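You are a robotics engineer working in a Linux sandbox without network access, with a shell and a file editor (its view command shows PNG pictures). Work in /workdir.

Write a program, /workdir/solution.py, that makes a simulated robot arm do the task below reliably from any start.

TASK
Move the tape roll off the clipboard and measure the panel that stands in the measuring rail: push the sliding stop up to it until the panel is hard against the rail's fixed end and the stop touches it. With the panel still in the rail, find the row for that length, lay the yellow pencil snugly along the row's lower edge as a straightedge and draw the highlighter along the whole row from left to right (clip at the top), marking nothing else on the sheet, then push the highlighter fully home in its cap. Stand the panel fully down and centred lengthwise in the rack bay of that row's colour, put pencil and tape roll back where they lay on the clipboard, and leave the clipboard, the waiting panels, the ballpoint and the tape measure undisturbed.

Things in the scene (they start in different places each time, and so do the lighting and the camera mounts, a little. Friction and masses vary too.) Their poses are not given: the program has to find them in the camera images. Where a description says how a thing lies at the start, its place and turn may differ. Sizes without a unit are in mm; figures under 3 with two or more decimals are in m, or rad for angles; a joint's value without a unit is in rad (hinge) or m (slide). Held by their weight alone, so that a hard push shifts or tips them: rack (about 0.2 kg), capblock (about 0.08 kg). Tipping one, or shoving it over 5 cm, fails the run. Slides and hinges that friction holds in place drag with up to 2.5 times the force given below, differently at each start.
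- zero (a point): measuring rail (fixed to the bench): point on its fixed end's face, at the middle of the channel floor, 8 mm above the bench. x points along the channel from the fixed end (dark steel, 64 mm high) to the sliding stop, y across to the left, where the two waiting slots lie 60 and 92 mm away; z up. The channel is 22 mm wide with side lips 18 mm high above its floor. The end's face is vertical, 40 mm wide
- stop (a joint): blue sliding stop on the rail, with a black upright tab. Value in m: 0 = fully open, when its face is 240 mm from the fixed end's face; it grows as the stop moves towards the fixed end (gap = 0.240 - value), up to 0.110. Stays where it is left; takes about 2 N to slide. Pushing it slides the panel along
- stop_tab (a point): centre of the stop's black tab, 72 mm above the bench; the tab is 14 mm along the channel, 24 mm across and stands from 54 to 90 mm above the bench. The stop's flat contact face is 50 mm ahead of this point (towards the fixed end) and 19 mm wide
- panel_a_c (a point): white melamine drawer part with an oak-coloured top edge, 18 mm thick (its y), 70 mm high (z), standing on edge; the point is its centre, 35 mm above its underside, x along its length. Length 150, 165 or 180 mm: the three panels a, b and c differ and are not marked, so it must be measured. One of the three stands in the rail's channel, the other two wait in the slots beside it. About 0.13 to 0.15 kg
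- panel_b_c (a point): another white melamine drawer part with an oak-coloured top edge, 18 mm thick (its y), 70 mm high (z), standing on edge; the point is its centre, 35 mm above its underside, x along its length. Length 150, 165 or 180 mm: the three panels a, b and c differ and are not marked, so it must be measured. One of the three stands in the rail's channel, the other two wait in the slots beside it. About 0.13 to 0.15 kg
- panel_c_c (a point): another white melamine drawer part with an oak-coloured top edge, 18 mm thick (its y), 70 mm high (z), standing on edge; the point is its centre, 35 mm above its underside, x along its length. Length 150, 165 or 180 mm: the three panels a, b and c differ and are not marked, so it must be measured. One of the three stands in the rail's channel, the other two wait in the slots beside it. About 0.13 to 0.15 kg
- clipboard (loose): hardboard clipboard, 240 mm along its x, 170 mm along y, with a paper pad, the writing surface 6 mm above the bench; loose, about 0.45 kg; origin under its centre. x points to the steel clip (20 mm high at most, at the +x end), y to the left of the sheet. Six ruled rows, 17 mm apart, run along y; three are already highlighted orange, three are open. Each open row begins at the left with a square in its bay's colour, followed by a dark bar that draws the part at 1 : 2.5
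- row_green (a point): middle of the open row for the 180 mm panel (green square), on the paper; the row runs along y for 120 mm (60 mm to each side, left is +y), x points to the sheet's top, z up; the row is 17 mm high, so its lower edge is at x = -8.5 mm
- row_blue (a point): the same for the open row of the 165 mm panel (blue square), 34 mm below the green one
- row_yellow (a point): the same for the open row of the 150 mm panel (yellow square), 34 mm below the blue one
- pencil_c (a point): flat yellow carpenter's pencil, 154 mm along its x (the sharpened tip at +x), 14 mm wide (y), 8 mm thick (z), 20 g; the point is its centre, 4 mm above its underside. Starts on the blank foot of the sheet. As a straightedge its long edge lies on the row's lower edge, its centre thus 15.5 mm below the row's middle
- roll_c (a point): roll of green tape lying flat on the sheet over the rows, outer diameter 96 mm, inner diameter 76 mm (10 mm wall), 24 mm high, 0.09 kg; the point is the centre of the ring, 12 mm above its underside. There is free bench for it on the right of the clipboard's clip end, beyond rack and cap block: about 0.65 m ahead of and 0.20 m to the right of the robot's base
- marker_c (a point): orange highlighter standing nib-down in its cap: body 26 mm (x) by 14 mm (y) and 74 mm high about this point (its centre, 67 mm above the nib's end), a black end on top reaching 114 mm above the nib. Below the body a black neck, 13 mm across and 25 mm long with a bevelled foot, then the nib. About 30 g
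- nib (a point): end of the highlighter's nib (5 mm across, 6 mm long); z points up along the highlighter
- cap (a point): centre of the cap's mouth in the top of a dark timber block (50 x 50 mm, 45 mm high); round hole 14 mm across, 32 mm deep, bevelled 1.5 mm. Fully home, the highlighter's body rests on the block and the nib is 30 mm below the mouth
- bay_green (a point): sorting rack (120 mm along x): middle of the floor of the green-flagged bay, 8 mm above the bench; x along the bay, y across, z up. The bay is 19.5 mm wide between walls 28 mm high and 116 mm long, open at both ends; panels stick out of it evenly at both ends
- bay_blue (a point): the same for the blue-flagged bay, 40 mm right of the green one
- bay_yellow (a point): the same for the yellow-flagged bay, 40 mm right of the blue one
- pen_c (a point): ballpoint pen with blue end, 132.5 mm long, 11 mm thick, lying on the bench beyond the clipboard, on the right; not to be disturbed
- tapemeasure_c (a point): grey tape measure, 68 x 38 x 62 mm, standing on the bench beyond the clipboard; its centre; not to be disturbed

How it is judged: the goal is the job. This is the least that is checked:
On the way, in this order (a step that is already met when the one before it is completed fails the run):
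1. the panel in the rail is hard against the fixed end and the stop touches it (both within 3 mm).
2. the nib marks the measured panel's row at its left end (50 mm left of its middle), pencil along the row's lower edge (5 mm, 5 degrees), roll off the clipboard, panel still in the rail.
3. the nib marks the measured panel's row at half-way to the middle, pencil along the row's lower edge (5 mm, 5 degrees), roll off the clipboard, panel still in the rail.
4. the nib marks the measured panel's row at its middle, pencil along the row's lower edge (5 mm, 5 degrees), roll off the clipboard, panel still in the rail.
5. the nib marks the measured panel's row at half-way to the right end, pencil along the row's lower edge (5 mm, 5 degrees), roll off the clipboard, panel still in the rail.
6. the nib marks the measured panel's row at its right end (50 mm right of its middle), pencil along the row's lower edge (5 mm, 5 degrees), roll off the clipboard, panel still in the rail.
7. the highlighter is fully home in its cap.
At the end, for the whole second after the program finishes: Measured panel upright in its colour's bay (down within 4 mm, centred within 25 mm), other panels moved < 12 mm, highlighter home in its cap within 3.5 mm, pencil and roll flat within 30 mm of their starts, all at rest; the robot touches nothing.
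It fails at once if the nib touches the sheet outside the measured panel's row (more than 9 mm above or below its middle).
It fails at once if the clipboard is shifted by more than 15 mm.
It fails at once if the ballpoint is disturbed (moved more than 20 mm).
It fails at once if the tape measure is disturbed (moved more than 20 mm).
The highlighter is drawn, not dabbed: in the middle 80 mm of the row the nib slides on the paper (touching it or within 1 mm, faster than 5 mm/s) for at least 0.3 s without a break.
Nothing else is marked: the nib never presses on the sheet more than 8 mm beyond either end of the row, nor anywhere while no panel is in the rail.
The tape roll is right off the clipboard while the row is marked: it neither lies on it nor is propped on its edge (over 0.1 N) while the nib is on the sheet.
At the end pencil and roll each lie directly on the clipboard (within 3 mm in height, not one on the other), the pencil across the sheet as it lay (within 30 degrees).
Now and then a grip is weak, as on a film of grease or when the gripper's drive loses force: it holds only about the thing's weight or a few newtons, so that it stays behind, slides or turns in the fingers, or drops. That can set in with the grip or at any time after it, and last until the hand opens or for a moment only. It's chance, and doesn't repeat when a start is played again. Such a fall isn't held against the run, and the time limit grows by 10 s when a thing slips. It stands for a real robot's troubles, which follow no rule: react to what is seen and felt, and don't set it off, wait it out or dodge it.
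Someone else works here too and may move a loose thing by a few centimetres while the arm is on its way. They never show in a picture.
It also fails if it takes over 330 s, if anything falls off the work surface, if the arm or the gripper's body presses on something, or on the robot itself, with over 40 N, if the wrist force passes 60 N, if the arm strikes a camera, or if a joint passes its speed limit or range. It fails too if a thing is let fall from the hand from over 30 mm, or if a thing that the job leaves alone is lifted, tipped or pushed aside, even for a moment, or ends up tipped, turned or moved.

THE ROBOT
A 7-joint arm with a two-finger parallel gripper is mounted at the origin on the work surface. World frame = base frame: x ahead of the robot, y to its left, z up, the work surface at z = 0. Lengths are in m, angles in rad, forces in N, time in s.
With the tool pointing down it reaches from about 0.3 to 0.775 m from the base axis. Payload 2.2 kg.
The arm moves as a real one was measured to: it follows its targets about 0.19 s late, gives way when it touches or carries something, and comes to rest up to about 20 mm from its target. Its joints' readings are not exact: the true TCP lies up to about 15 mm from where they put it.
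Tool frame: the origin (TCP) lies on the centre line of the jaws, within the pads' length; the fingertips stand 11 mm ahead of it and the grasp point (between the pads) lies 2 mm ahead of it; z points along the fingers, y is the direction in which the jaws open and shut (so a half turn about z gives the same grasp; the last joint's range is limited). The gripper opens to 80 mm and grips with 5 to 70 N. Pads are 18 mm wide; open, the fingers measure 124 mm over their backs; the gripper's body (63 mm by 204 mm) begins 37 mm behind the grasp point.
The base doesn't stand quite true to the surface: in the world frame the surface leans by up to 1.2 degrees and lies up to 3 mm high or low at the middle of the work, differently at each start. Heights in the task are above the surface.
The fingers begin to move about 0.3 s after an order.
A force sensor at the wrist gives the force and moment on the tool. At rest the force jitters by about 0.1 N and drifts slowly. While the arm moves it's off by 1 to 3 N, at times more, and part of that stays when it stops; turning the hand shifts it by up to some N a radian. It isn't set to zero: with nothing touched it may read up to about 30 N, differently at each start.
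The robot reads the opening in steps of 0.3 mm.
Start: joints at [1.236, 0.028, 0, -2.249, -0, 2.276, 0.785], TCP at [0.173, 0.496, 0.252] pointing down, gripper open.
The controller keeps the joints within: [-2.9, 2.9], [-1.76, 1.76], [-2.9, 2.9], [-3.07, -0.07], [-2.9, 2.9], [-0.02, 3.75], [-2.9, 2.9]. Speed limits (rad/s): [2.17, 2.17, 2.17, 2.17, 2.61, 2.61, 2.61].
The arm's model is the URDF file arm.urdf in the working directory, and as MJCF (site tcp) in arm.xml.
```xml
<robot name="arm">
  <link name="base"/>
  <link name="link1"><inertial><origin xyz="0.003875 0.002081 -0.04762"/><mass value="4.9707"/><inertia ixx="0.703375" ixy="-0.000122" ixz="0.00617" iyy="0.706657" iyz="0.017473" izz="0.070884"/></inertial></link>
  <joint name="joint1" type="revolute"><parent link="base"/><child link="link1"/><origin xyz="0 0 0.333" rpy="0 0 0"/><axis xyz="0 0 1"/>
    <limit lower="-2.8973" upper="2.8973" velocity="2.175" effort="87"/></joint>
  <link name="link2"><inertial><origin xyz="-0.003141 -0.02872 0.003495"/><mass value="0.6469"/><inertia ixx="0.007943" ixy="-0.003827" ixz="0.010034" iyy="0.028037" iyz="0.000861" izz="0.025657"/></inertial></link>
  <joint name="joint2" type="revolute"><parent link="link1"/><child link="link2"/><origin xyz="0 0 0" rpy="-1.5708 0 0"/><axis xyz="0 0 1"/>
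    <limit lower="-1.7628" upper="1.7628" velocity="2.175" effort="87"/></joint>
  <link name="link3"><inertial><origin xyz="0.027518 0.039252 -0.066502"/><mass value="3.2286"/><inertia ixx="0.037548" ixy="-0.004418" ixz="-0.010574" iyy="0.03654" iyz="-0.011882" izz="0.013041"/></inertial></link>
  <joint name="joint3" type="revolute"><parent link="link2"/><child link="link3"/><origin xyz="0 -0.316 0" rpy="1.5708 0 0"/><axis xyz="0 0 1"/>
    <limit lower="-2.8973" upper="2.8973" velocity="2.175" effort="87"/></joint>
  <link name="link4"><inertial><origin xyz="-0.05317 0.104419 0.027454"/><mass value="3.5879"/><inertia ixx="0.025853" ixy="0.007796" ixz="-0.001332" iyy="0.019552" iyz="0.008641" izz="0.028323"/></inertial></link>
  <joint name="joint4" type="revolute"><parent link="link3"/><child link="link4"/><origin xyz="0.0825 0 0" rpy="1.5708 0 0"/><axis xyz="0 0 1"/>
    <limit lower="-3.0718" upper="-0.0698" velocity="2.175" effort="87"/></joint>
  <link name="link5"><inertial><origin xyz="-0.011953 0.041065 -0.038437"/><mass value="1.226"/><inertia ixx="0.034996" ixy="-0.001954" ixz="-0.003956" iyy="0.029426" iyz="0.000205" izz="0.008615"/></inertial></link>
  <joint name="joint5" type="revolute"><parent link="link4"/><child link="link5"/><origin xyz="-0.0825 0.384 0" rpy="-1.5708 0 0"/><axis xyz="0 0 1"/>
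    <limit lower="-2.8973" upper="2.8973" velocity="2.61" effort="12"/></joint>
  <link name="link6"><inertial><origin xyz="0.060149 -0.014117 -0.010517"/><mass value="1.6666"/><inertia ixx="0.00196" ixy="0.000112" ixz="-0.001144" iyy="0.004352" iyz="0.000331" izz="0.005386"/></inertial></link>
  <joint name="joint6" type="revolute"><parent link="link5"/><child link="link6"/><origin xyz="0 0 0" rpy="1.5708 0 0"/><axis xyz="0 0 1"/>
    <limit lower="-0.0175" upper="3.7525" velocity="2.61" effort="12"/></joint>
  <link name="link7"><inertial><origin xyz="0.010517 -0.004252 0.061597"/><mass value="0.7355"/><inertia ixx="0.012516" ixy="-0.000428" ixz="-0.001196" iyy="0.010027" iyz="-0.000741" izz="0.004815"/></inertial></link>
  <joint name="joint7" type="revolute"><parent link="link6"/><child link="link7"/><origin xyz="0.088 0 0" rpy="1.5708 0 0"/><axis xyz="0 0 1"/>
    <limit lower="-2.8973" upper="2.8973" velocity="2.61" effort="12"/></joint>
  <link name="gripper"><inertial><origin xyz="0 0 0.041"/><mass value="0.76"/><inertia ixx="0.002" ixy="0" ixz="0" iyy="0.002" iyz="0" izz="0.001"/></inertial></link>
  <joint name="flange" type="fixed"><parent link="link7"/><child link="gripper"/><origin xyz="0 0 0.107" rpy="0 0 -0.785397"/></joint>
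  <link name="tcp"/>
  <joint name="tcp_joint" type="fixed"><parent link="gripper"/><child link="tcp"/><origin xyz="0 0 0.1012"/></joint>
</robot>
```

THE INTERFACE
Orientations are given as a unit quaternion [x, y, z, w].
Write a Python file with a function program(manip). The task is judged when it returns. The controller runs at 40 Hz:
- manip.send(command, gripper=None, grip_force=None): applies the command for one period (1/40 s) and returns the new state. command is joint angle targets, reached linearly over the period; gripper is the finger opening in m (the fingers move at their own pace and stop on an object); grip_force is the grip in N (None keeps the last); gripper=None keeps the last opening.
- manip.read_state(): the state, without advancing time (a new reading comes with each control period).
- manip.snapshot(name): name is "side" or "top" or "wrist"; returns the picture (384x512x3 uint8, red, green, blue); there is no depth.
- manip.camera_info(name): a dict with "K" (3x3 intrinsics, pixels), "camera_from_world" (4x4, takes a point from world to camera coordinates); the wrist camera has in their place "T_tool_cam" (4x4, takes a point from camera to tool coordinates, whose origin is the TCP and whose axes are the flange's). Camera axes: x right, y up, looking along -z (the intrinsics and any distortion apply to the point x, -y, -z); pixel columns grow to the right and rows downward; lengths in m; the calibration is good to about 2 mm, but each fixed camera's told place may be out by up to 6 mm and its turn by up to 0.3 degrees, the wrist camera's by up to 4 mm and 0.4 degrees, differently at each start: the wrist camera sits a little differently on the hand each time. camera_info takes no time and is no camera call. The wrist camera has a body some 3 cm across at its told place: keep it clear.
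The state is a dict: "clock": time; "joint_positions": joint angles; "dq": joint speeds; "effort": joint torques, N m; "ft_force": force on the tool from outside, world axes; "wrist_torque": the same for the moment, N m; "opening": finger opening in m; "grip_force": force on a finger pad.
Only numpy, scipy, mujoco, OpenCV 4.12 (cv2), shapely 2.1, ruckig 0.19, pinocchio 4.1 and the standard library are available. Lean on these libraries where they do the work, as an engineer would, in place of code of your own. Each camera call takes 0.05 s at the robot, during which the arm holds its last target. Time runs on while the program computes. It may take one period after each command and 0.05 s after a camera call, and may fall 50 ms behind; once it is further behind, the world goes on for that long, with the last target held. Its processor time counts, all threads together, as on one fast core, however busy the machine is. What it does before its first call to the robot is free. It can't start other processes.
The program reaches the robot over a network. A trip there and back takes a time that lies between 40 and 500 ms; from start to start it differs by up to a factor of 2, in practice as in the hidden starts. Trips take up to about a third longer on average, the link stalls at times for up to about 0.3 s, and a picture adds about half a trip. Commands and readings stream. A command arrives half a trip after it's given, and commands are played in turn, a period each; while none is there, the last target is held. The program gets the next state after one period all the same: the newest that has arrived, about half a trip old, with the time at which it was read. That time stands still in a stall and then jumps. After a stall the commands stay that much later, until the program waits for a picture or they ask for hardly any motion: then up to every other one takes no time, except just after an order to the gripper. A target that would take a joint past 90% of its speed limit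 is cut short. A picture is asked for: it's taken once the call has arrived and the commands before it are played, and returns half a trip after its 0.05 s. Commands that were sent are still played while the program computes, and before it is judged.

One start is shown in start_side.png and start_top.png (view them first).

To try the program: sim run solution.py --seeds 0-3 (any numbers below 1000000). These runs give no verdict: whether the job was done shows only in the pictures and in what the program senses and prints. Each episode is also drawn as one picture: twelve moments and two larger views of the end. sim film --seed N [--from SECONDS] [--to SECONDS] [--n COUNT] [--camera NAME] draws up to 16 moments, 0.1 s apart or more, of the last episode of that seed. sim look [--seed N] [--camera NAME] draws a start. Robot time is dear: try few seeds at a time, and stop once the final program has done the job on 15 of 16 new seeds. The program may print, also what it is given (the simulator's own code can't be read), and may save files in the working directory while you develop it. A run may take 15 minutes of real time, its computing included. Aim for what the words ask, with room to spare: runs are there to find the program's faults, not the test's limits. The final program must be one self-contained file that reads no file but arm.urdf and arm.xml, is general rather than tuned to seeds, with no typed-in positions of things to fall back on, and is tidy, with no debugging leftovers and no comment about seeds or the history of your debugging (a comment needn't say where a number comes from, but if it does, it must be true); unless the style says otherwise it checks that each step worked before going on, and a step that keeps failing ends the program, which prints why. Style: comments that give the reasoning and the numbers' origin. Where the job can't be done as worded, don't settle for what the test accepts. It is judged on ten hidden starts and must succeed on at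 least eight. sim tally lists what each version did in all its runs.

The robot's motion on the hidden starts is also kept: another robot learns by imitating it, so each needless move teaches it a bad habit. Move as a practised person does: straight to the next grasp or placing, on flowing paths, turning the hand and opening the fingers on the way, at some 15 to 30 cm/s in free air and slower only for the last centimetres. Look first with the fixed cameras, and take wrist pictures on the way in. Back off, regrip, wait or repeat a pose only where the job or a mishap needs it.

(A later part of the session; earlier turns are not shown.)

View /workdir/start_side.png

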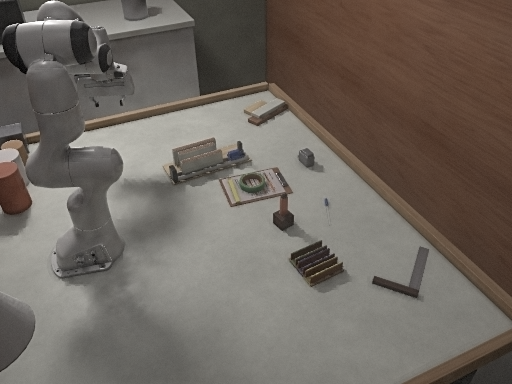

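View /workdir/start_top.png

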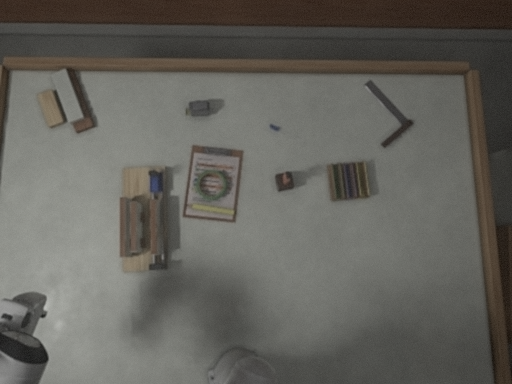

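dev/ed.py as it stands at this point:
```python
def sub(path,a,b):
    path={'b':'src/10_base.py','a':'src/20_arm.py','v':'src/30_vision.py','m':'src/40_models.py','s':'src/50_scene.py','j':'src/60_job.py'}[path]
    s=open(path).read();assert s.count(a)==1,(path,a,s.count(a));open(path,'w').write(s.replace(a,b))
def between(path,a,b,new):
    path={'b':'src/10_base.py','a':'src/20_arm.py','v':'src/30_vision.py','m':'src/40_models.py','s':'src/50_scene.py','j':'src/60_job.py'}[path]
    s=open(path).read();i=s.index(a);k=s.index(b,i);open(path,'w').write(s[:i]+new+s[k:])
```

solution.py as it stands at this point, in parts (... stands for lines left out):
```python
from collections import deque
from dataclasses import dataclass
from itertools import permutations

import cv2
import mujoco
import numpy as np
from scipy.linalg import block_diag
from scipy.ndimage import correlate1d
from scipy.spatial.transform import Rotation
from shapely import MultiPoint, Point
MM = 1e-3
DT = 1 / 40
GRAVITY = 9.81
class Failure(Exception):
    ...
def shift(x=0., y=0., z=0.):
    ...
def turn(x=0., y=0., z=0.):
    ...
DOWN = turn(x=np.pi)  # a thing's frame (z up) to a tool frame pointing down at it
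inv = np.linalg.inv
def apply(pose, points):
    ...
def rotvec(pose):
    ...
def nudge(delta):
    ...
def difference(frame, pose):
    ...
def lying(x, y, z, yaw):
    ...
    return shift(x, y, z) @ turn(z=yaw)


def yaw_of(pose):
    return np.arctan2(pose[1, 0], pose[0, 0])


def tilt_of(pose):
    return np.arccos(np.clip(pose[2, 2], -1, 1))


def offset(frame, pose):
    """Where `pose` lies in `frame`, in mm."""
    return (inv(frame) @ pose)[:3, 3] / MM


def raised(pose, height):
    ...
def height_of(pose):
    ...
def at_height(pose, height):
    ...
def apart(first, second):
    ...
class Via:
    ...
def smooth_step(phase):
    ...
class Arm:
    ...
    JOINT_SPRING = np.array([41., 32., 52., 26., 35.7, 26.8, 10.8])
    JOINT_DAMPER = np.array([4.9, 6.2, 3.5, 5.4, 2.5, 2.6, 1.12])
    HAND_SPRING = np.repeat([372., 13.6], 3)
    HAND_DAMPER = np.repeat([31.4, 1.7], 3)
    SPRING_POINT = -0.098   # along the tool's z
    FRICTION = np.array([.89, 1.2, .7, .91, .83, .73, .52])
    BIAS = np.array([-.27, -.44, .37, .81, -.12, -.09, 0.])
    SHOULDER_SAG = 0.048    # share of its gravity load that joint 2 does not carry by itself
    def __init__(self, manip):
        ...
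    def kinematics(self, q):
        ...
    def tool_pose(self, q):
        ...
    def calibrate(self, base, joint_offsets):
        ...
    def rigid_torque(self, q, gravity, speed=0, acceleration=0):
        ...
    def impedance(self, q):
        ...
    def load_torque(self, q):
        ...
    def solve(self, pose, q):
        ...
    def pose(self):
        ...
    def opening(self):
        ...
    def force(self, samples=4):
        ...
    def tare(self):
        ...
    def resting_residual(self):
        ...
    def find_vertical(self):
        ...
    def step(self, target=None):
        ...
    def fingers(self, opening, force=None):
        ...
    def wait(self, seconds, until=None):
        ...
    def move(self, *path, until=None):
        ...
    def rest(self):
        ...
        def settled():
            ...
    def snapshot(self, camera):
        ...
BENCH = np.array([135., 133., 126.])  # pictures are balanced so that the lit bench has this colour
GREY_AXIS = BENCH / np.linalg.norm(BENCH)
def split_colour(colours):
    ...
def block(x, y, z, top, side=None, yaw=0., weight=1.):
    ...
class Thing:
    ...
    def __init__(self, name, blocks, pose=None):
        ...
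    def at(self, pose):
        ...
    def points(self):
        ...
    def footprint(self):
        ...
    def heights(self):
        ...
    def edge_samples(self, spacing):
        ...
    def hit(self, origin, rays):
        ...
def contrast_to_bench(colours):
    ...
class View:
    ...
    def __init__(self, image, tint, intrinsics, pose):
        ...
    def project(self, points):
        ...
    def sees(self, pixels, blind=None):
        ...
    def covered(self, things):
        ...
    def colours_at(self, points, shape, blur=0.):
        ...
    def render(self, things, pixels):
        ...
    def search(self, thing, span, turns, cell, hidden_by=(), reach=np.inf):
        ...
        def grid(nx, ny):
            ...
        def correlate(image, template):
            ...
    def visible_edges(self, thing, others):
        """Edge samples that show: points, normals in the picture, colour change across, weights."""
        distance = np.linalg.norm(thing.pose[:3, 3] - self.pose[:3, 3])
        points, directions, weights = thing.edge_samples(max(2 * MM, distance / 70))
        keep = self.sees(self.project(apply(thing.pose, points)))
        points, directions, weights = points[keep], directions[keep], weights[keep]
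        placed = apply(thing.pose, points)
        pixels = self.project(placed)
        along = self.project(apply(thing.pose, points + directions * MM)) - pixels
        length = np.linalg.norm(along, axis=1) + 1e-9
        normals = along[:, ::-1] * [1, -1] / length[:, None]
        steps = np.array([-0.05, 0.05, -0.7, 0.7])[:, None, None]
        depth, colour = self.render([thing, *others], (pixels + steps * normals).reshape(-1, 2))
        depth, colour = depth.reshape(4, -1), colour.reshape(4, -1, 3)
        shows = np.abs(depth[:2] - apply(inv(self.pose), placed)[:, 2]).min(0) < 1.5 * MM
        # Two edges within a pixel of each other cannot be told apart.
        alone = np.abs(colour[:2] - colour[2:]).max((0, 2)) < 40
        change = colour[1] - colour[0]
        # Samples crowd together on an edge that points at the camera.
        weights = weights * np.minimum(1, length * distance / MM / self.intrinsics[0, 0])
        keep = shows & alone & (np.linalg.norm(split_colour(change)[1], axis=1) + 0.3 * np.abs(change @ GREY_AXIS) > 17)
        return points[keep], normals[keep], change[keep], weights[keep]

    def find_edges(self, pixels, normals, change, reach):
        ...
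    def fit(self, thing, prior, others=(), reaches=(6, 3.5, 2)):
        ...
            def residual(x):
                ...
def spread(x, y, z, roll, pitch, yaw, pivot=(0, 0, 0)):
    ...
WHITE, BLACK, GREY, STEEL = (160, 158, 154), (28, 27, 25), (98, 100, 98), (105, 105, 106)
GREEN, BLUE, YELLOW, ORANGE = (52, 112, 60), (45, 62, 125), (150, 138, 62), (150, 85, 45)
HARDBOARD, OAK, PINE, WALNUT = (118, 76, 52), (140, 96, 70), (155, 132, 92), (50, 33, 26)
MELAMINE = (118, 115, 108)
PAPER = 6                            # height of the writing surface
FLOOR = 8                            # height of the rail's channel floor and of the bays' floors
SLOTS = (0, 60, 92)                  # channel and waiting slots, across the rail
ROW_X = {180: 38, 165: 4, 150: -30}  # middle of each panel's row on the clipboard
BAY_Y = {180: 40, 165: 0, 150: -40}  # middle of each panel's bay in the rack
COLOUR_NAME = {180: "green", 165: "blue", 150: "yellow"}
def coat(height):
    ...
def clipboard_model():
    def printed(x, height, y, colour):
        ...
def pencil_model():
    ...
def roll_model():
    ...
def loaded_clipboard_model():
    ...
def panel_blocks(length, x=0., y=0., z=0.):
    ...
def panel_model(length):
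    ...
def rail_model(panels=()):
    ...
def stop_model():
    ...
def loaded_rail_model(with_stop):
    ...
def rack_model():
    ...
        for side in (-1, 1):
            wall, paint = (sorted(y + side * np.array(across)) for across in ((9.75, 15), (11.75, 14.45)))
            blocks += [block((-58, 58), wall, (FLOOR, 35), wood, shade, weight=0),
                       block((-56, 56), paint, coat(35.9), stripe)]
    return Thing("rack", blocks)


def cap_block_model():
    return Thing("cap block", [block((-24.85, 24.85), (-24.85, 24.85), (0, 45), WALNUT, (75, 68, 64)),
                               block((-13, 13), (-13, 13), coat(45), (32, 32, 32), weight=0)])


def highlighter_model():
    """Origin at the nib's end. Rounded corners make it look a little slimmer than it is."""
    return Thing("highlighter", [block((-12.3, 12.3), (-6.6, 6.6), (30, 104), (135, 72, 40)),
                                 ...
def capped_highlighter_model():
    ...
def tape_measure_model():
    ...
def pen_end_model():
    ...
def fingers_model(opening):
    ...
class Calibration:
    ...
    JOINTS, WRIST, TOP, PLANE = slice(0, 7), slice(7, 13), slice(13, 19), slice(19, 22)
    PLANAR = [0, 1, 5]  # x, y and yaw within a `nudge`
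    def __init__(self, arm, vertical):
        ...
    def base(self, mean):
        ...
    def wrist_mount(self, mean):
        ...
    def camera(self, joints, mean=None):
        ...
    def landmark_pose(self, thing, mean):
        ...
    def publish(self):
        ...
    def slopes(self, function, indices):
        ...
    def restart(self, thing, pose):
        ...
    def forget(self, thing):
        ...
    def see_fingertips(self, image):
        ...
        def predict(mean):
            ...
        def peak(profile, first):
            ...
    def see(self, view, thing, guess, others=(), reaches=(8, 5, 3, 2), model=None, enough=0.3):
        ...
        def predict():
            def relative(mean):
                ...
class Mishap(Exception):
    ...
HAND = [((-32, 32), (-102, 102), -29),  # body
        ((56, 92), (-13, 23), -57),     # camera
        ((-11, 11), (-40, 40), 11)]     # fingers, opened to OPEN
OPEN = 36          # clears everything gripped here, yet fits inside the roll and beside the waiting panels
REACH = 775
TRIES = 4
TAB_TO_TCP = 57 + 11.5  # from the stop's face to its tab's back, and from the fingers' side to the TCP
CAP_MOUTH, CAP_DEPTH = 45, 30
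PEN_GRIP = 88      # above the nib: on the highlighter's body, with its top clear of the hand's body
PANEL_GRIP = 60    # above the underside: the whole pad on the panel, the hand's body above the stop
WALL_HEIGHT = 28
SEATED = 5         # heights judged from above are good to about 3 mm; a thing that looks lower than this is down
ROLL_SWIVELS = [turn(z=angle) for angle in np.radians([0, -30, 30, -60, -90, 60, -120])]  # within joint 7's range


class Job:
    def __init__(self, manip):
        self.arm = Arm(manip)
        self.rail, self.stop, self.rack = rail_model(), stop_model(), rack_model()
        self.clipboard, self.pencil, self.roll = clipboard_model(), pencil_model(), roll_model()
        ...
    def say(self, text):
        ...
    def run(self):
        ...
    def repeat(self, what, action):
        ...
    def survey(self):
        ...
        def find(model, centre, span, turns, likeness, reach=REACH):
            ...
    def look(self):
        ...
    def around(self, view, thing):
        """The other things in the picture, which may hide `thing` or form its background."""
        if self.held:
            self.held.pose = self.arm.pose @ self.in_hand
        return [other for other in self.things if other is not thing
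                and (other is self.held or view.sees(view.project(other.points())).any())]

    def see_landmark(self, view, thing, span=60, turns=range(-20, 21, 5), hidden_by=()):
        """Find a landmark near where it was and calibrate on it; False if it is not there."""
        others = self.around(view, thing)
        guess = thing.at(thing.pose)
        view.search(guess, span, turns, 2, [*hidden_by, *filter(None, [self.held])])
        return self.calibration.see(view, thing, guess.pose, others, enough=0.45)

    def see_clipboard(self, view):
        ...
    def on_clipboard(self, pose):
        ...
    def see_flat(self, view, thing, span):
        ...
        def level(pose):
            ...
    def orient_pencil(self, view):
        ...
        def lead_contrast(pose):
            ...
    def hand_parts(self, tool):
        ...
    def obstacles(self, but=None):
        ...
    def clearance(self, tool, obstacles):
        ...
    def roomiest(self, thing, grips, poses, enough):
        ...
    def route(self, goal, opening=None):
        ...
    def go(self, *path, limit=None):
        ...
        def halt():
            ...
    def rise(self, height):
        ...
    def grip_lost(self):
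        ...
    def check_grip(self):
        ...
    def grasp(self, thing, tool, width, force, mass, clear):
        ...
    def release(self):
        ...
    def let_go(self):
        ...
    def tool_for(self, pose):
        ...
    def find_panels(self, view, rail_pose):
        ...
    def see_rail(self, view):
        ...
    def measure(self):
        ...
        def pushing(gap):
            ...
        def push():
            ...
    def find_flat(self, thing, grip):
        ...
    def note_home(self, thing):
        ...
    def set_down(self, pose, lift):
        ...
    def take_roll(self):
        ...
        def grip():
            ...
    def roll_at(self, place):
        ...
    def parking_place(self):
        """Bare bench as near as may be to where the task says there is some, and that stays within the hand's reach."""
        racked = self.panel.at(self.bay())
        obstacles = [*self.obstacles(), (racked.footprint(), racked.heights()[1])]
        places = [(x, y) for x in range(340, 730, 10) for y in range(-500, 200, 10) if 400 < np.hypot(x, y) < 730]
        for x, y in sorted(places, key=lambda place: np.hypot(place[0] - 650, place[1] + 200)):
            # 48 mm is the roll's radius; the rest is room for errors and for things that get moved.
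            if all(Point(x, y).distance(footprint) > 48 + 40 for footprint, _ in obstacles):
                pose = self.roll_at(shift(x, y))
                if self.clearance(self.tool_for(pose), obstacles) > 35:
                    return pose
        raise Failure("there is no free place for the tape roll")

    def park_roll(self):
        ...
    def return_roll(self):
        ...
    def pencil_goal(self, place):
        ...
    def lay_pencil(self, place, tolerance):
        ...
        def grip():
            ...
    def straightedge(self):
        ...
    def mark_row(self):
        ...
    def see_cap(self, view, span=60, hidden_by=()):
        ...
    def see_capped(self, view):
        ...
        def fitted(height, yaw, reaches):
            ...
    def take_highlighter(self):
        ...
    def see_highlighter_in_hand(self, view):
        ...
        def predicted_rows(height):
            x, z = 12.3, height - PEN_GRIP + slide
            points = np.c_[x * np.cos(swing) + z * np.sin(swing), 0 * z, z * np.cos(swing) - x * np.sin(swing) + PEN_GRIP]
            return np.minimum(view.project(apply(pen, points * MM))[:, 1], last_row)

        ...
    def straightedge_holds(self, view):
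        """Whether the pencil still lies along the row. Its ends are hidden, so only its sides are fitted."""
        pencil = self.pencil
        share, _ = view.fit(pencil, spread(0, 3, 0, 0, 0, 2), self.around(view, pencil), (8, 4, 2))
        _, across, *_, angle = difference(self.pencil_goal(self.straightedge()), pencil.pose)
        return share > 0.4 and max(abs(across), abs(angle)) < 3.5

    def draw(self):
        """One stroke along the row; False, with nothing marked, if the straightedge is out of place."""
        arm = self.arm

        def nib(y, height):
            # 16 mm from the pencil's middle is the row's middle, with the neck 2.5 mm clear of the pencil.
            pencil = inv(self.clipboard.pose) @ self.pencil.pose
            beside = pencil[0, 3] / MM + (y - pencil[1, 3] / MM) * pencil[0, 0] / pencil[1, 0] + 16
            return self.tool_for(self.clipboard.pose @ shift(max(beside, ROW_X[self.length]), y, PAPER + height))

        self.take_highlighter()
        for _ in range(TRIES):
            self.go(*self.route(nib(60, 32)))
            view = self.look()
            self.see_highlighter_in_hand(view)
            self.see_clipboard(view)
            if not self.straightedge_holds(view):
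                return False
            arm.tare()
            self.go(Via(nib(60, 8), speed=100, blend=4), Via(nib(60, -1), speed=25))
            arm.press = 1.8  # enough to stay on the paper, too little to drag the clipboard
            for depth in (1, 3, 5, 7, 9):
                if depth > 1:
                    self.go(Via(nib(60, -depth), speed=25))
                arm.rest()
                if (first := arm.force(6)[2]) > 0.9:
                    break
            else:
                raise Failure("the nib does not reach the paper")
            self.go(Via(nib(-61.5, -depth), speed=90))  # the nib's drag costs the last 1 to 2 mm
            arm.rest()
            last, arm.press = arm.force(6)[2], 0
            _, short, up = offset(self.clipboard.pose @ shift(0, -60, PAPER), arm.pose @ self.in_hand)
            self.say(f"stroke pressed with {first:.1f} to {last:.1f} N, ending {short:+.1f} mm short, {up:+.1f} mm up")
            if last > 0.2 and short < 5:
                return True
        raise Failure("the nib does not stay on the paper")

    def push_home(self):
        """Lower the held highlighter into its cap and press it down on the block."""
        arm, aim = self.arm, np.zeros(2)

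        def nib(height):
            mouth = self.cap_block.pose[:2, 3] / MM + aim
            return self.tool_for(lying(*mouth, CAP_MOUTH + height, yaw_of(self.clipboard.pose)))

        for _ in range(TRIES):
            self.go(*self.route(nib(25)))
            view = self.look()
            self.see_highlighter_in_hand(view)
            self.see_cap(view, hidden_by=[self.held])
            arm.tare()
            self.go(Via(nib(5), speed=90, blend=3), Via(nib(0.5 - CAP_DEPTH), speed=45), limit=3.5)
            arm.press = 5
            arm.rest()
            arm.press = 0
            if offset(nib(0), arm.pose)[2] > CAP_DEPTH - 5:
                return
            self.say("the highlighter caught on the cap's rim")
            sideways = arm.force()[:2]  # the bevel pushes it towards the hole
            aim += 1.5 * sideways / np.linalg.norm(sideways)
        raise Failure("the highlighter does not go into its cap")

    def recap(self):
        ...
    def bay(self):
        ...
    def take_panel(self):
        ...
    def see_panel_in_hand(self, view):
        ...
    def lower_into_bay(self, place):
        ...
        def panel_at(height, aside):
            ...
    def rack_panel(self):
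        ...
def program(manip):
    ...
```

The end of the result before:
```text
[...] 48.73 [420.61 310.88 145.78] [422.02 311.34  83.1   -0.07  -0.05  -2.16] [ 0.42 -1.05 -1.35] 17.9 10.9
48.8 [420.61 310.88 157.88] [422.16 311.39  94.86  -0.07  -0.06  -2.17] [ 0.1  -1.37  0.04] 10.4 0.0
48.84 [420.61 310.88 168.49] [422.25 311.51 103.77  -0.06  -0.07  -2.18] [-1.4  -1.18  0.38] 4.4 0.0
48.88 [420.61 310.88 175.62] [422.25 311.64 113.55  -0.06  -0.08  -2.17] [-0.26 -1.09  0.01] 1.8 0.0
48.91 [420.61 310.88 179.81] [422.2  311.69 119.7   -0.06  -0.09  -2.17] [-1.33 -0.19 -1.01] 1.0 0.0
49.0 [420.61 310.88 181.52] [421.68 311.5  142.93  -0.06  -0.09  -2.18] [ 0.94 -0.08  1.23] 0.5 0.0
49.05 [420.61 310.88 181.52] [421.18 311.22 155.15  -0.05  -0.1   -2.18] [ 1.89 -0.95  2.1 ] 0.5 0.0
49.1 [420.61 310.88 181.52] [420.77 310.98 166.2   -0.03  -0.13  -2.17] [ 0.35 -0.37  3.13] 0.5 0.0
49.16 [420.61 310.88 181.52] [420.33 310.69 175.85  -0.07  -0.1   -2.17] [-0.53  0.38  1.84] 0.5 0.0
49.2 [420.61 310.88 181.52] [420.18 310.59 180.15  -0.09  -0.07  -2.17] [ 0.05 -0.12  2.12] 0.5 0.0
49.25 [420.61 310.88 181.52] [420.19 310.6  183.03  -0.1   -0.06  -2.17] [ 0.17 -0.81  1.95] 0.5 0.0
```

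```bash
cd /workdir && cat > dev/slips.py <<'E'
import pickle,glob,sys,numpy as np
for s in (sys.argv[1:] or sorted(int(f[8:-4]) for f in glob.glob('dev/run_*.pkl'))):
    log=pickle.load(open(f'dev/run_{s}.pkl','rb'))[0]
    g=np.array([l[1]['grip_force'] for l in log]);o=np.array([l[1]['opening'] for l in log])*1e3;t=np.array([l[1]['clock'] for l in log])
    i=0;out=[]
    while i<len(g):
        if g[i]>3 and o[i]>3:
            k=i
            while k<len(g) and abs(o[k]-o[i])<1.2:k+=1
            seg=g[i+2:k-2]
            if len(seg)>3:
                low=seg<.7*max(g[i:k].max(),24)
                out.append(f'{o[i+3]:.0f}mm'+(f'[WEAK at +{t[i+2+low.argmax()]-t[i]:.1f}s for {low.sum()/40:.2f}s of {t[k-1]-t[i]:.1f} min {seg.min():.1f}]' if low.any() else ''))
            i=k
        i+=1
    print(s,*out)
E
python3 dev/slips.py
```

```text
0 10mm 36mm[WEAK at +0.1s for 0.28s of 0.4 min 0.0] 14mm 14mm 18mm 14mm 10mm
1 9mm 14mm 14mm[WEAK at +0.2s for 10.03s of 10.6 min 27.3] 18mm 14mm[WEAK at +1.9s for 0.03s of 1.9 min 12.3] 9mm
2 9mm[WEAK at +4.1s for 0.03s of 4.1 min 1.0] 14mm 14mm 14mm 14mm 14mm 14mm[WEAK at +0.2s for 0.28s of 0.5 min 2.3] 14mm 14mm 14mm 18mm 14mm 9mm
3 10mm 14mm 14mm 18mm 14mm 9mm
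4 10mm 14mm 14mm 18mm 14mm 10mm
5 10mm 14mm 14mm 18mm 14mm 10mm
6 10mm 14mm 14mm[WEAK at +2.3s for 0.17s of 12.7 min 0.0] 18mm 14mm 10mm
7 10mm 14mm 14mm 18mm 14mm 10mm
8 9mm 14mm 14mm 18mm 14mm 9mm
9 9mm 14mm 14mm 18mm 14mm 9mm
10 9mm[WEAK at +4.2s for 0.03s of 4.2 min 16.0] 14mm 14mm 18mm 14mm 9mm
11 10mm 14mm 14mm 18mm[WEAK at +0.2s for 0.33s of 0.5 min 20.6] 18mm 14mm 9mm
12 10mm 14mm[WEAK at +1.7s for 0.03s of 1.7 min 2.9] 14mm[WEAK at +5.0s for 0.28s of 11.8 min 2.2] 18mm 14mm 10mm
13 9mm 14mm 14mm 18mm[WEAK at +8.3s for 0.03s of 8.4 min 0.2] 14mm 9mm
14 10mm 14mm 14mm 18mm 14mm 10mm
15 9mm 14mm 14mm 18mm 14mm 9mm
16 9mm 14mm 14mm 18mm[WEAK at +0.2s for 0.38s of 0.6 min 10.9] 18mm 14mm 9mm
17 10mm 14mm 14mm 18mm 14mm 9mm
```

```bash
cd /workdir && cat > dev/p.py <<'E'
from ed import *
between('j','    def draw(self)','    def push_home','''    def nib_on_row(self, y, height):
        """Tool pose with the nib `y` mm left of the row's middle and `height` mm above the paper."""
        # 16 mm from the pencil's middle is the row's middle, with the neck 2.5 mm clear of the pencil.
        pencil = inv(self.clipboard.pose) @ self.pencil.pose
        beside = pencil[0, 3] / MM + (y - pencil[1, 3] / MM) * pencil[0, 0] / pencil[1, 0] + 16
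        return self.tool_for(self.clipboard.pose @ shift(max(beside, ROW_X[self.length]), y, PAPER + height))

    def stroke(self):
        """Touch down at the row's left end and draw to its right end; True if the nib stayed on the paper."""
        arm, nib = self.arm, self.nib_on_row
        arm.tare()
        self.go(Via(nib(60, 8), speed=100, blend=4), Via(nib(60, -1), speed=25))
        arm.press = 1.8  # enough to stay on the paper, too little to drag the clipboard
        for depth in (1, 3, 5, 7, 9):
            if depth > 1:
                self.go(Via(nib(60, -depth), speed=25))
            arm.rest()
            if (first_force := arm.force(6)[2]) > 0.9:
                break
        else:
            raise Failure("the nib does not reach the paper")
        touch_down = height_of(arm.pose)
        self.go(Via(nib(-61.5, -depth), speed=90))  # the nib's drag costs the last 1 to 2 mm
        arm.rest()
        last_force, arm.press = arm.force(6)[2], 0
        short = offset(self.clipboard.pose, arm.pose @ self.in_hand)[1] + 60
        self.say(f"stroke pressed with {first_force:.1f} to {last_force:.1f} N, ending {short:+.1f} mm short")
        if (sunk := touch_down - height_of(arm.pose)) > 1.5:
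            self.say(f"the highlighter was pushed {sunk:.0f} mm up in the fingers")
            self.in_hand = self.in_hand @ shift(z=sunk)
            return last_force > 1 and short < 5
        return last_force > 0.2 and short < 5

    def draw(self):
        """Mark the row; False if the straightedge is out of place."""
        self.take_highlighter()
        for _ in range(TRIES):
            self.go(*self.route(self.nib_on_row(60, 32)))
            view = self.look()
            self.see_highlighter_in_hand(view)
            self.see_clipboard(view)
            if not self.straightedge_holds(view):
                return False
            if self.stroke():
                return True
        raise Failure("the nib does not stay on the paper")

''')
between('b','def tilt_of','def offset','')
sub('b','from collections import deque','''"""Measure a panel in its rail, highlight its row on the clipboard, and rack it.

The top camera finds everything roughly. Before each grasp and placing the wrist camera takes one
picture on the way in; box models of the things are fitted to its edges. The same fits calibrate
the arm and the cameras as the job goes on. Contacts are judged by force, and every step is
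checked before the next begins.

Poses are 4x4 matrices in metres over the bench; plain numbers are in mm unless noted.
"""
from collections import deque''')
sub('v','''        keep = shows & alone & (np.linalg.norm(split_colour(change)[1], axis=1) + 0.3 * np.abs(change @ GREY_AXIS) > 17)
''','''        brightness, hue = split_colour(change)
        keep = shows & alone & (np.linalg.norm(hue, axis=1) + 0.3 * np.abs(brightness) > 17)
''')
sub('m','''def cap_block_model():
''','''def cap_block_model():
    """Its glossy sides look anything from black to bench-grey, so they get a middle tone."""
''')
sub('j','''        """Bare bench as near as may be to where the task says there is some, and that stays within the hand's reach."""
        racked =''','''        """Bare bench, as near as may be to where the task says there is some."""
        # The roll must still be free to grip once the panel stands in the rack.
        racked =''')
sub('j','''ROLL_SWIVELS = [turn(z=angle) for angle in np.radians([0, -30, 30, -60, -90, 60, -120])]  # within joint 7's range
''','''# Turns of the hand about the roll that joint 7 allows, the usual one first.
ROLL_SWIVELS = [turn(z=angle) for angle in np.radians([0, -30, 30, -60, -90, 60, -120])]
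''')
sub('j','''            points = np.c_[x * np.cos(swing) + z * np.sin(swing), 0 * z, z * np.cos(swing) - x * np.sin(swing) + PEN_GRIP]
''','''            cos, sin = np.cos(swing), np.sin(swing)
            points = np.c_[x * cos + z * sin, 0 * z, z * cos - x * sin + PEN_GRIP]
''')
sub('j','''def see_landmark(self, view, thing, span=60, turns=range(-20, 21, 5), hidden_by=()):''','''def see_landmark(self, view, thing, span=60, turns=range(-20, 21, 5), hidden_by=()):''')
E
python3 dev/p.py; cat src/*.py > solution.py; awk 'length>120{print FILENAME": "FNR": "length}' solution.py; python3 -m pyflakes solution.py 2>&1 | head; sed -n 1,330p src/60_job.py
```

```text
solution.py: 1251: 121

# ---------------------------------------------------------------- the job

class Mishap(Exception):
    """Something went wrong that another try may put right."""


# Parts of the hand in the tool frame: x and y extents, and how far down they need free air.
HAND = [((-32, 32), (-102, 102), -29),  # body
        ((56, 92), (-13, 23), -57),     # camera
        ((-11, 11), (-40, 40), 11)]     # fingers, opened to OPEN
OPEN = 36          # clears everything gripped here, yet fits inside the roll and beside the waiting panels
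REACH = 775
TRIES = 4
TAB_TO_TCP = 57 + 11.5  # from the stop's face to its tab's back, and from the fingers' side to the TCP
CAP_MOUTH, CAP_DEPTH = 45, 30
PEN_GRIP = 88      # above the nib: on the highlighter's body, with its top clear of the hand's body
PANEL_GRIP = 60    # above the underside: the whole pad on the panel, the hand's body above the stop
WALL_HEIGHT = 28
SEATED = 5         # heights judged from above are good to about 3 mm; a thing that looks lower than this is down
# Turns of the hand about the roll that joint 7 allows, the usual one first.
ROLL_SWIVELS = [turn(z=angle) for angle in np.radians([0, -30, 30, -60, -90, 60, -120])]


class Job:
    def __init__(self, manip):
        self.arm = Arm(manip)
        self.rail, self.stop, self.rack = rail_model(), stop_model(), rack_model()
        self.clipboard, self.pencil, self.roll = clipboard_model(), pencil_model(), roll_model()
        self.cap_block, self.highlighter = cap_block_model(), highlighter_model()
        self.panel, self.length = None, None
        self.things = []      # everything on the bench
        self.homes = {}       # where pencil and roll lay, in the clipboard's frame
        self.seen_closely = set()
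        self.tints = {}
        self.calibration = None
        self.held, self.in_hand, self.grip_width = None, None, None

    def say(self, text):
        print(f"{self.arm.state['clock']:5.1f} s  {text}")

    def run(self):
        """The hand starts beside the rail, so the measuring comes before the roll."""
        self.survey()
        self.repeat("measuring", self.measure)
        self.repeat("parking the tape roll", self.park_roll)
        self.repeat("marking the row", self.mark_row)
        self.repeat("racking the panel", self.rack_panel)
        self.repeat("returning the pencil", lambda: self.lay_pencil(lambda: self.homes[self.pencil], 8))
        self.repeat("returning the tape roll", self.return_roll)

    def repeat(self, what, action):
        """Run a step, and again from a fresh look after a mishap."""
        for _ in range(TRIES):
            try:
                return action()
            except Mishap as mishap:
                self.say(f"{what}: {mishap}")
                self.let_go()
                self.arm.fingers(OPEN)
                self.arm.wait(0.6)
        raise Failure(f"{what} failed {TRIES} times")

    # -- looking

    def survey(self):
        """Find everything roughly in the top picture, and calibrate what can be before moving."""
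        arm = self.arm
        arm.wait(0.1)
        images = {name: arm.snapshot(name) for name in ("wrist", "top")}
        self.calibration = Calibration(arm, arm.find_vertical())
        self.calibration.see_fingertips(images["wrist"])
        for name, image in images.items():  # both show mostly bare bench
            self.tints[name] = np.median(image[80:300, 100:400].reshape(-1, 3), 0)
        view = View(images["top"], self.tints["top"], self.calibration.intrinsics["top"], self.calibration.camera(None))
        found = []

        def find(model, centre, span, turns, likeness, reach=REACH):
            model.pose = centre
            view.search(model, span, turns, 5, found, reach)
            if view.search(model, 15, (-5, -2.5, 0, 2.5, 5), 2.5, found) < likeness:
                raise Failure(f"the top camera does not show the {model.name}")
            found.append(model)
            return model

        # The most distinctive things come first, and are then masked out.
        workspace, roughly_square = (shift(520), (270, 520)), range(-24, 25, 8)
        loaded_rail = find(loaded_rail_model(with_stop=True), *workspace, roughly_square, 0.4)
        self.clipboard.pose = find(loaded_clipboard_model(), *workspace, roughly_square, 0.3).pose
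        self.rack.pose = find(rack_model(), *workspace, roughly_square, 0.4).pose
        self.cap_block.pose = find(capped_highlighter_model(), *workspace, (-30, 0, 30), 0.5).pose
        self.highlighter.pose = raised(self.cap_block.pose, CAP_MOUTH - CAP_DEPTH)
        beyond = self.clipboard.pose @ shift(230)
        tape_measure = find(tape_measure_model(), beyond, (120, 260), range(0, 180, 30), 0, np.inf)
        pen_end = find(pen_end_model(), beyond, (140, 320), (-20, 0, 20), 0, np.inf)
        # Its clear barrel hardly shows, so keep away from wherever it could lie.
        pen = Thing("ballpoint", [block((-40, 40), (-130, 130), (0, 11), GREY)], shift(*pen_end.pose[:3, 3] / MM))

        for thing, turns in ((self.roll, [0]), (self.pencil, (-6, -3, 0, 3, 6))):
            thing.pose = self.clipboard.pose @ lying(0, 0, PAPER, np.pi / 2)
            if view.search(thing, (115, 50), turns, 2.5) < 0.25:
                raise Failure(f"the top camera does not show the {thing.name} on the clipboard")
            self.homes[thing] = inv(self.clipboard.pose) @ thing.pose

        self.rail.pose = loaded_rail.pose
        for thing, model in ((self.clipboard, None), (self.rail, loaded_rail)):
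            self.calibration.see(view, thing, thing.pose, [self.roll, self.pencil], (2.5, 2), model)
        self.things = [self.rail, self.clipboard, self.roll, self.pencil, self.rack, self.cap_block,
                       self.highlighter, tape_measure, pen]

    def look(self):
        """A wrist picture from where the arm is."""
        arm = self.arm
        arm.wait(0.15)
        image = arm.snapshot("wrist")
        joints = np.array(arm.state["joint_positions"])
        view = View(image, self.tints["wrist"], self.calibration.intrinsics["wrist"], self.calibration.camera(joints))
        view.joints = joints
        view.blind = view.covered([fingers_model(arm.opening).at(arm.pose)])
        self.check_grip()
        return view

    def around(self, view, thing):
        """The other things in the picture, which may hide `thing` or form its background."""
        if self.held:
            self.held.pose = self.arm.pose @ self.in_hand
        return [other for other in self.things if other is not thing
                and (other is self.held or view.sees(view.project(other.points())).any())]

    def see_landmark(self, view, thing, span=60, turns=range(-20, 21, 5), hidden_by=()):
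        """Find a landmark near where it was and calibrate on it; False if it is not there."""
        others = self.around(view, thing)
        guess = thing.at(thing.pose)
        view.search(guess, span, turns, 2, [*hidden_by, *filter(None, [self.held])])
        return self.calibration.see(view, thing, guess.pose, others, enough=0.45)

    def see_clipboard(self, view):
        """Find the clipboard; what lies on it keeps its place on it."""
        riders = {thing: inv(self.clipboard.pose) @ thing.pose for thing in (self.pencil, self.roll)
                  if thing is not self.held and self.on_clipboard(thing.pose)}
        if not (self.see_landmark(view, self.clipboard, 14, (-2, 0, 2), riders)
                or self.see_landmark(view, self.clipboard)):
            raise Failure("the wrist camera does not show the clipboard")
        for thing, place in riders.items():
            thing.pose = self.clipboard.pose @ place

    def on_clipboard(self, pose):
        return np.all(np.abs(offset(self.clipboard.pose, pose)[:2]) < (120, 85))

    def see_flat(self, view, thing, span):
        """Find pencil or roll, on the clipboard or the bench; False if it is not there."""
        def level(pose):
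            return lying(*pose[:2, 3] / MM, PAPER * self.on_clipboard(pose), yaw_of(pose))

        guess, hidden_by = thing.at(level(thing.pose)), list(filter(None, [self.held]))
        others = self.around(view, thing)
        if thing is self.roll:
            likeness = view.search(guess, span, [0], 2, hidden_by)
        elif (likeness := view.search(guess, span, range(-12, 13, 4), 2, hidden_by)) < 0.8:
            view.search(guess, span, range(-90, 90, 6), 3, hidden_by)
            likeness = view.search(guess, 9, range(-4, 5, 2), 2, hidden_by)
        guess.pose = level(guess.pose)
        share, _ = view.fit(guess, spread(5, 5, 0, 0, 0, 3 * (thing is self.pencil)), others, (5, 3, 2))
        if likeness < 0.5 or share < 0.4:
            return False
        thing.pose = guess.pose
        if thing is self.pencil:
            self.orient_pencil(view)
        return True

    def orient_pencil(self, view):
        """The barrel looks the same from both ends; the dark lead tells which is the tip."""
        def lead_contrast(pose):
            points = apply(pose, np.array([[74.5, y, 5] for y in (-5, 0, 5)]) * MM)
            if not view.sees(view.project(points)).all():
                return 0.3  # out of view: between a lead and none
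            left, lead, right = view.colours_at(points, (1, 3)).mean(2)[0]
            return 1 - lead / max(left, right)

        reverse = self.pencil.pose @ lying(-20, 0, 0, np.pi)
        if lead_contrast(reverse) > lead_contrast(self.pencil.pose) + 0.2:
            self.pencil.pose = reverse

    # -- moving about

    def hand_parts(self, tool):
        """Outline (mm) and lowest height of each part of the hand, and of what it holds."""
        parts = [apply(tool, np.array([[x, y, depth] for x in xs for y in ys]) * MM) for xs, ys, depth in HAND]
        if self.held:
            parts.append(apply(tool @ self.in_hand, self.held.corners.reshape(-1, 3)))
        return [(corners[:, :2] / MM, corners[:, 2].min() / MM) for corners in parts]

    def obstacles(self, but=None):
        """Outline and height of all that stands on the bench; of the clipboard, only the clip stands up."""
        clip = Thing("clip", [block((93, 118), (-45, 45), (0, 20), STEEL)], self.clipboard.pose)
        return [(thing.footprint(), PAPER if thing is self.clipboard else thing.heights()[1])
                for thing in (*self.things, clip) if thing not in (self.held, but)]

    def clearance(self, tool, obstacles):
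        """Sideways room in mm between the hand and anything that reaches up to it."""
        return min([MultiPoint(outline).convex_hull.distance(footprint)
                    for outline, low in self.hand_parts(tool)[:len(HAND)]
                    for footprint, top in obstacles if top > low], default=np.inf)

    def roomiest(self, thing, grips, poses, enough):
        """The first of `grips` that leaves `enough` room with `thing` at all `poses`, or else the roomiest."""
        obstacles, best = self.obstacles(but=thing), (-1, None)
        for grip in grips:
            room = min(self.clearance(pose @ grip, obstacles) for pose in poses)
            if room >= enough:
                return grip
            best = max(best, (room, grip), key=lambda option: option[0])
        return best[1]

    def route(self, goal, opening=None):
        """Waypoints to `goal`: straight there, but arching over whatever is in the way."""
        start, obstacles = self.arm.target, self.obstacles()
        travel, rotation = goal[:3, 3] - start[:3, 3], rotvec(goal @ inv(start))
        parts = []
        for share in np.linspace(0, 1, 7):
            tool = turn(*share * rotation) @ start
            tool[:3, 3] = start[:3, 3] + share * travel
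            parts.append(self.hand_parts(at_height(tool, 0)))
        cruise = 0
        for sweep in zip(*parts):
            swept = MultiPoint(np.vstack([outline for outline, _ in sweep])).convex_hull
            low = min(low for _, low in sweep)
            cruise = max([cruise] + [top + 15 - low for footprint, top in obstacles if swept.distance(footprint) < 15])
        path = []
        if height_of(start) < cruise - 5:
            path.append(Via(at_height(start, cruise), speed=250, blend=22))
        path.append(Via(at_height(goal, max(cruise, height_of(goal))), blend=15, opening=opening))
        if height_of(goal) < cruise:
            path.append(Via(goal, speed=250))
        return path

    def go(self, *path, limit=None):
        """Move, watching the grip; True if something pushed up against the hand with `limit` N."""
        def halt():
            return self.grip_lost() or (limit is not None and self.arm.force()[2] > limit)
        halted = self.arm.move(*path, until=halt)
        self.check_grip()
        return halted

    def rise(self, height):
        self.go(Via(raised(self.arm.target, height)))

    # -- gripping

    def grip_lost(self):
        return self.held is not None and self.arm.opening < 0.4 * self.grip_width

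    def check_grip(self):
        if self.grip_lost():
            raise Mishap(f"the {self.held.name} slipped out of the fingers")

    def grasp(self, thing, tool, width, force, mass, clear):
        """Come down to `tool` from `clear` mm above it, and close on a part `width` mm thick."""
        arm = self.arm
        arm.tare()
        if self.go(Via(raised(tool, clear), speed=250, blend=clear), Via(tool, speed=110), limit=7):
            raise Mishap("the fingers came down on something")
        arm.fingers(0, force)
        arm.wait(0.4)
        closed = arm.wait(2, lambda: arm.state["grip_force"] > 0.7 * force or arm.opening < width - 3)
        if not closed or abs(arm.opening - width) > 3:
            raise Mishap(f"the fingers hold {arm.opening:.0f} mm with {arm.state['grip_force']:.0f} N "
                         f"instead of {width} mm with {force} N")
        # Closing centres the thing between the pads and squares it up to them, but does not
        # undo the hand's small errors along the pads.
        self.in_hand = shift(*offset(arm.pose, tool) * [1, 0, 1]) @ inv(tool) @ thing.pose
        self.held, self.grip_width, arm.payload = thing, arm.opening, mass
        self.calibration.forget(thing)

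    def release(self):
        """Open the fingers, which set off 0.3 s after the order."""
        self.arm.fingers(OPEN)
        self.arm.wait(0.3)
        self.check_grip()
        self.let_go()
        self.arm.wait(0.25)

    def let_go(self):
        if self.held:
            self.held.pose = self.arm.pose @ self.in_hand
        self.held, self.arm.payload, self.arm.press = None, 0., 0.

    def tool_for(self, pose):
        """Tool pose that puts the held thing at `pose`."""
        return pose @ inv(self.in_hand)

    # -- measuring

    def find_panels(self, view, rail_pose):
        """Length and middle of the panel in each slot; the one in the channel comes first."""
        along, across = np.arange(-25, 250, 0.5), np.linspace(-3, 3, 5)
        fits = []
        for slot in SLOTS:
            points = np.array([[x, slot + y, FLOOR + 70] for x in along for y in across]) * MM
            colours = view.colours_at(apply(rail_pose, points), (len(along), len(across))).mean(1)
            steps = correlate1d(contrast_to_bench(colours), np.repeat([-1, 1], 5) / 5, axis=0)
            steps = np.minimum(np.linalg.norm(steps, axis=1), 0.5)
            # The grain runs lengthwise, so the oak strip is a calm stretch between two steps.
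            # Its ends get 3 mm of slack, as the camera's height is not yet known well.
            fits.append({length: max((steps[first] + steps[last] - steps[first + 12:last - 12].max(),
                                      (along[first] + along[last]) / 2)
                                     for first in range(30, 170) for last in first + 2 * length + np.arange(-9, 4, 3))
                         for length in ROW_X})
        lengths = max(permutations(ROW_X), key=lambda lengths: sum(fit[n][0] for fit, n in zip(fits, lengths)))
        return [(length, fit[length][1]) for fit, length in zip(fits, lengths)]

    def see_rail(self, view):
        """Find rail, panels and stop; returns the length the panel in the channel seems to have."""
        rail, stop = self.rail, self.stop
        guess = loaded_rail_model(with_stop=False).at(rail.pose)
        view.search(guess, 25, (-3, -1.5, 0, 1.5, 3), 2.5)
        view.fit(guess, spread(4, 4, 0, 0, 0, 1, pivot=(150, 45, 0)), reaches=(5, 3))
        panels = self.find_panels(view, guess.pose)
        if not self.calibration.see(view, rail, guess.pose, reaches=(5, 3, 2), model=rail_model(panels)):
            raise Mishap("the wrist camera does not show the rail")
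        stop.pose = rail.pose @ shift(195)
        if view.search(stop, (65, 20), [0], 2) < 0.4:
            raise Mishap("the wrist camera does not show the stop")
        view.fit(stop, spread(4, 2, 0, 0, 0, 0), [rail], (4, 2))
        waiting = [panel_model(length).at(rail.pose @ shift(x, y, FLOOR)) for (length, x), y in zip(panels, SLOTS)][1:]
        self.things = [thing for thing in self.things if thing.name not in ("panel", "stop")] + [*waiting, stop]
        return panels[0][0]

    def measure(self):
        """Push the stop up to the panel, and read the length from where it comes to a halt."""
```

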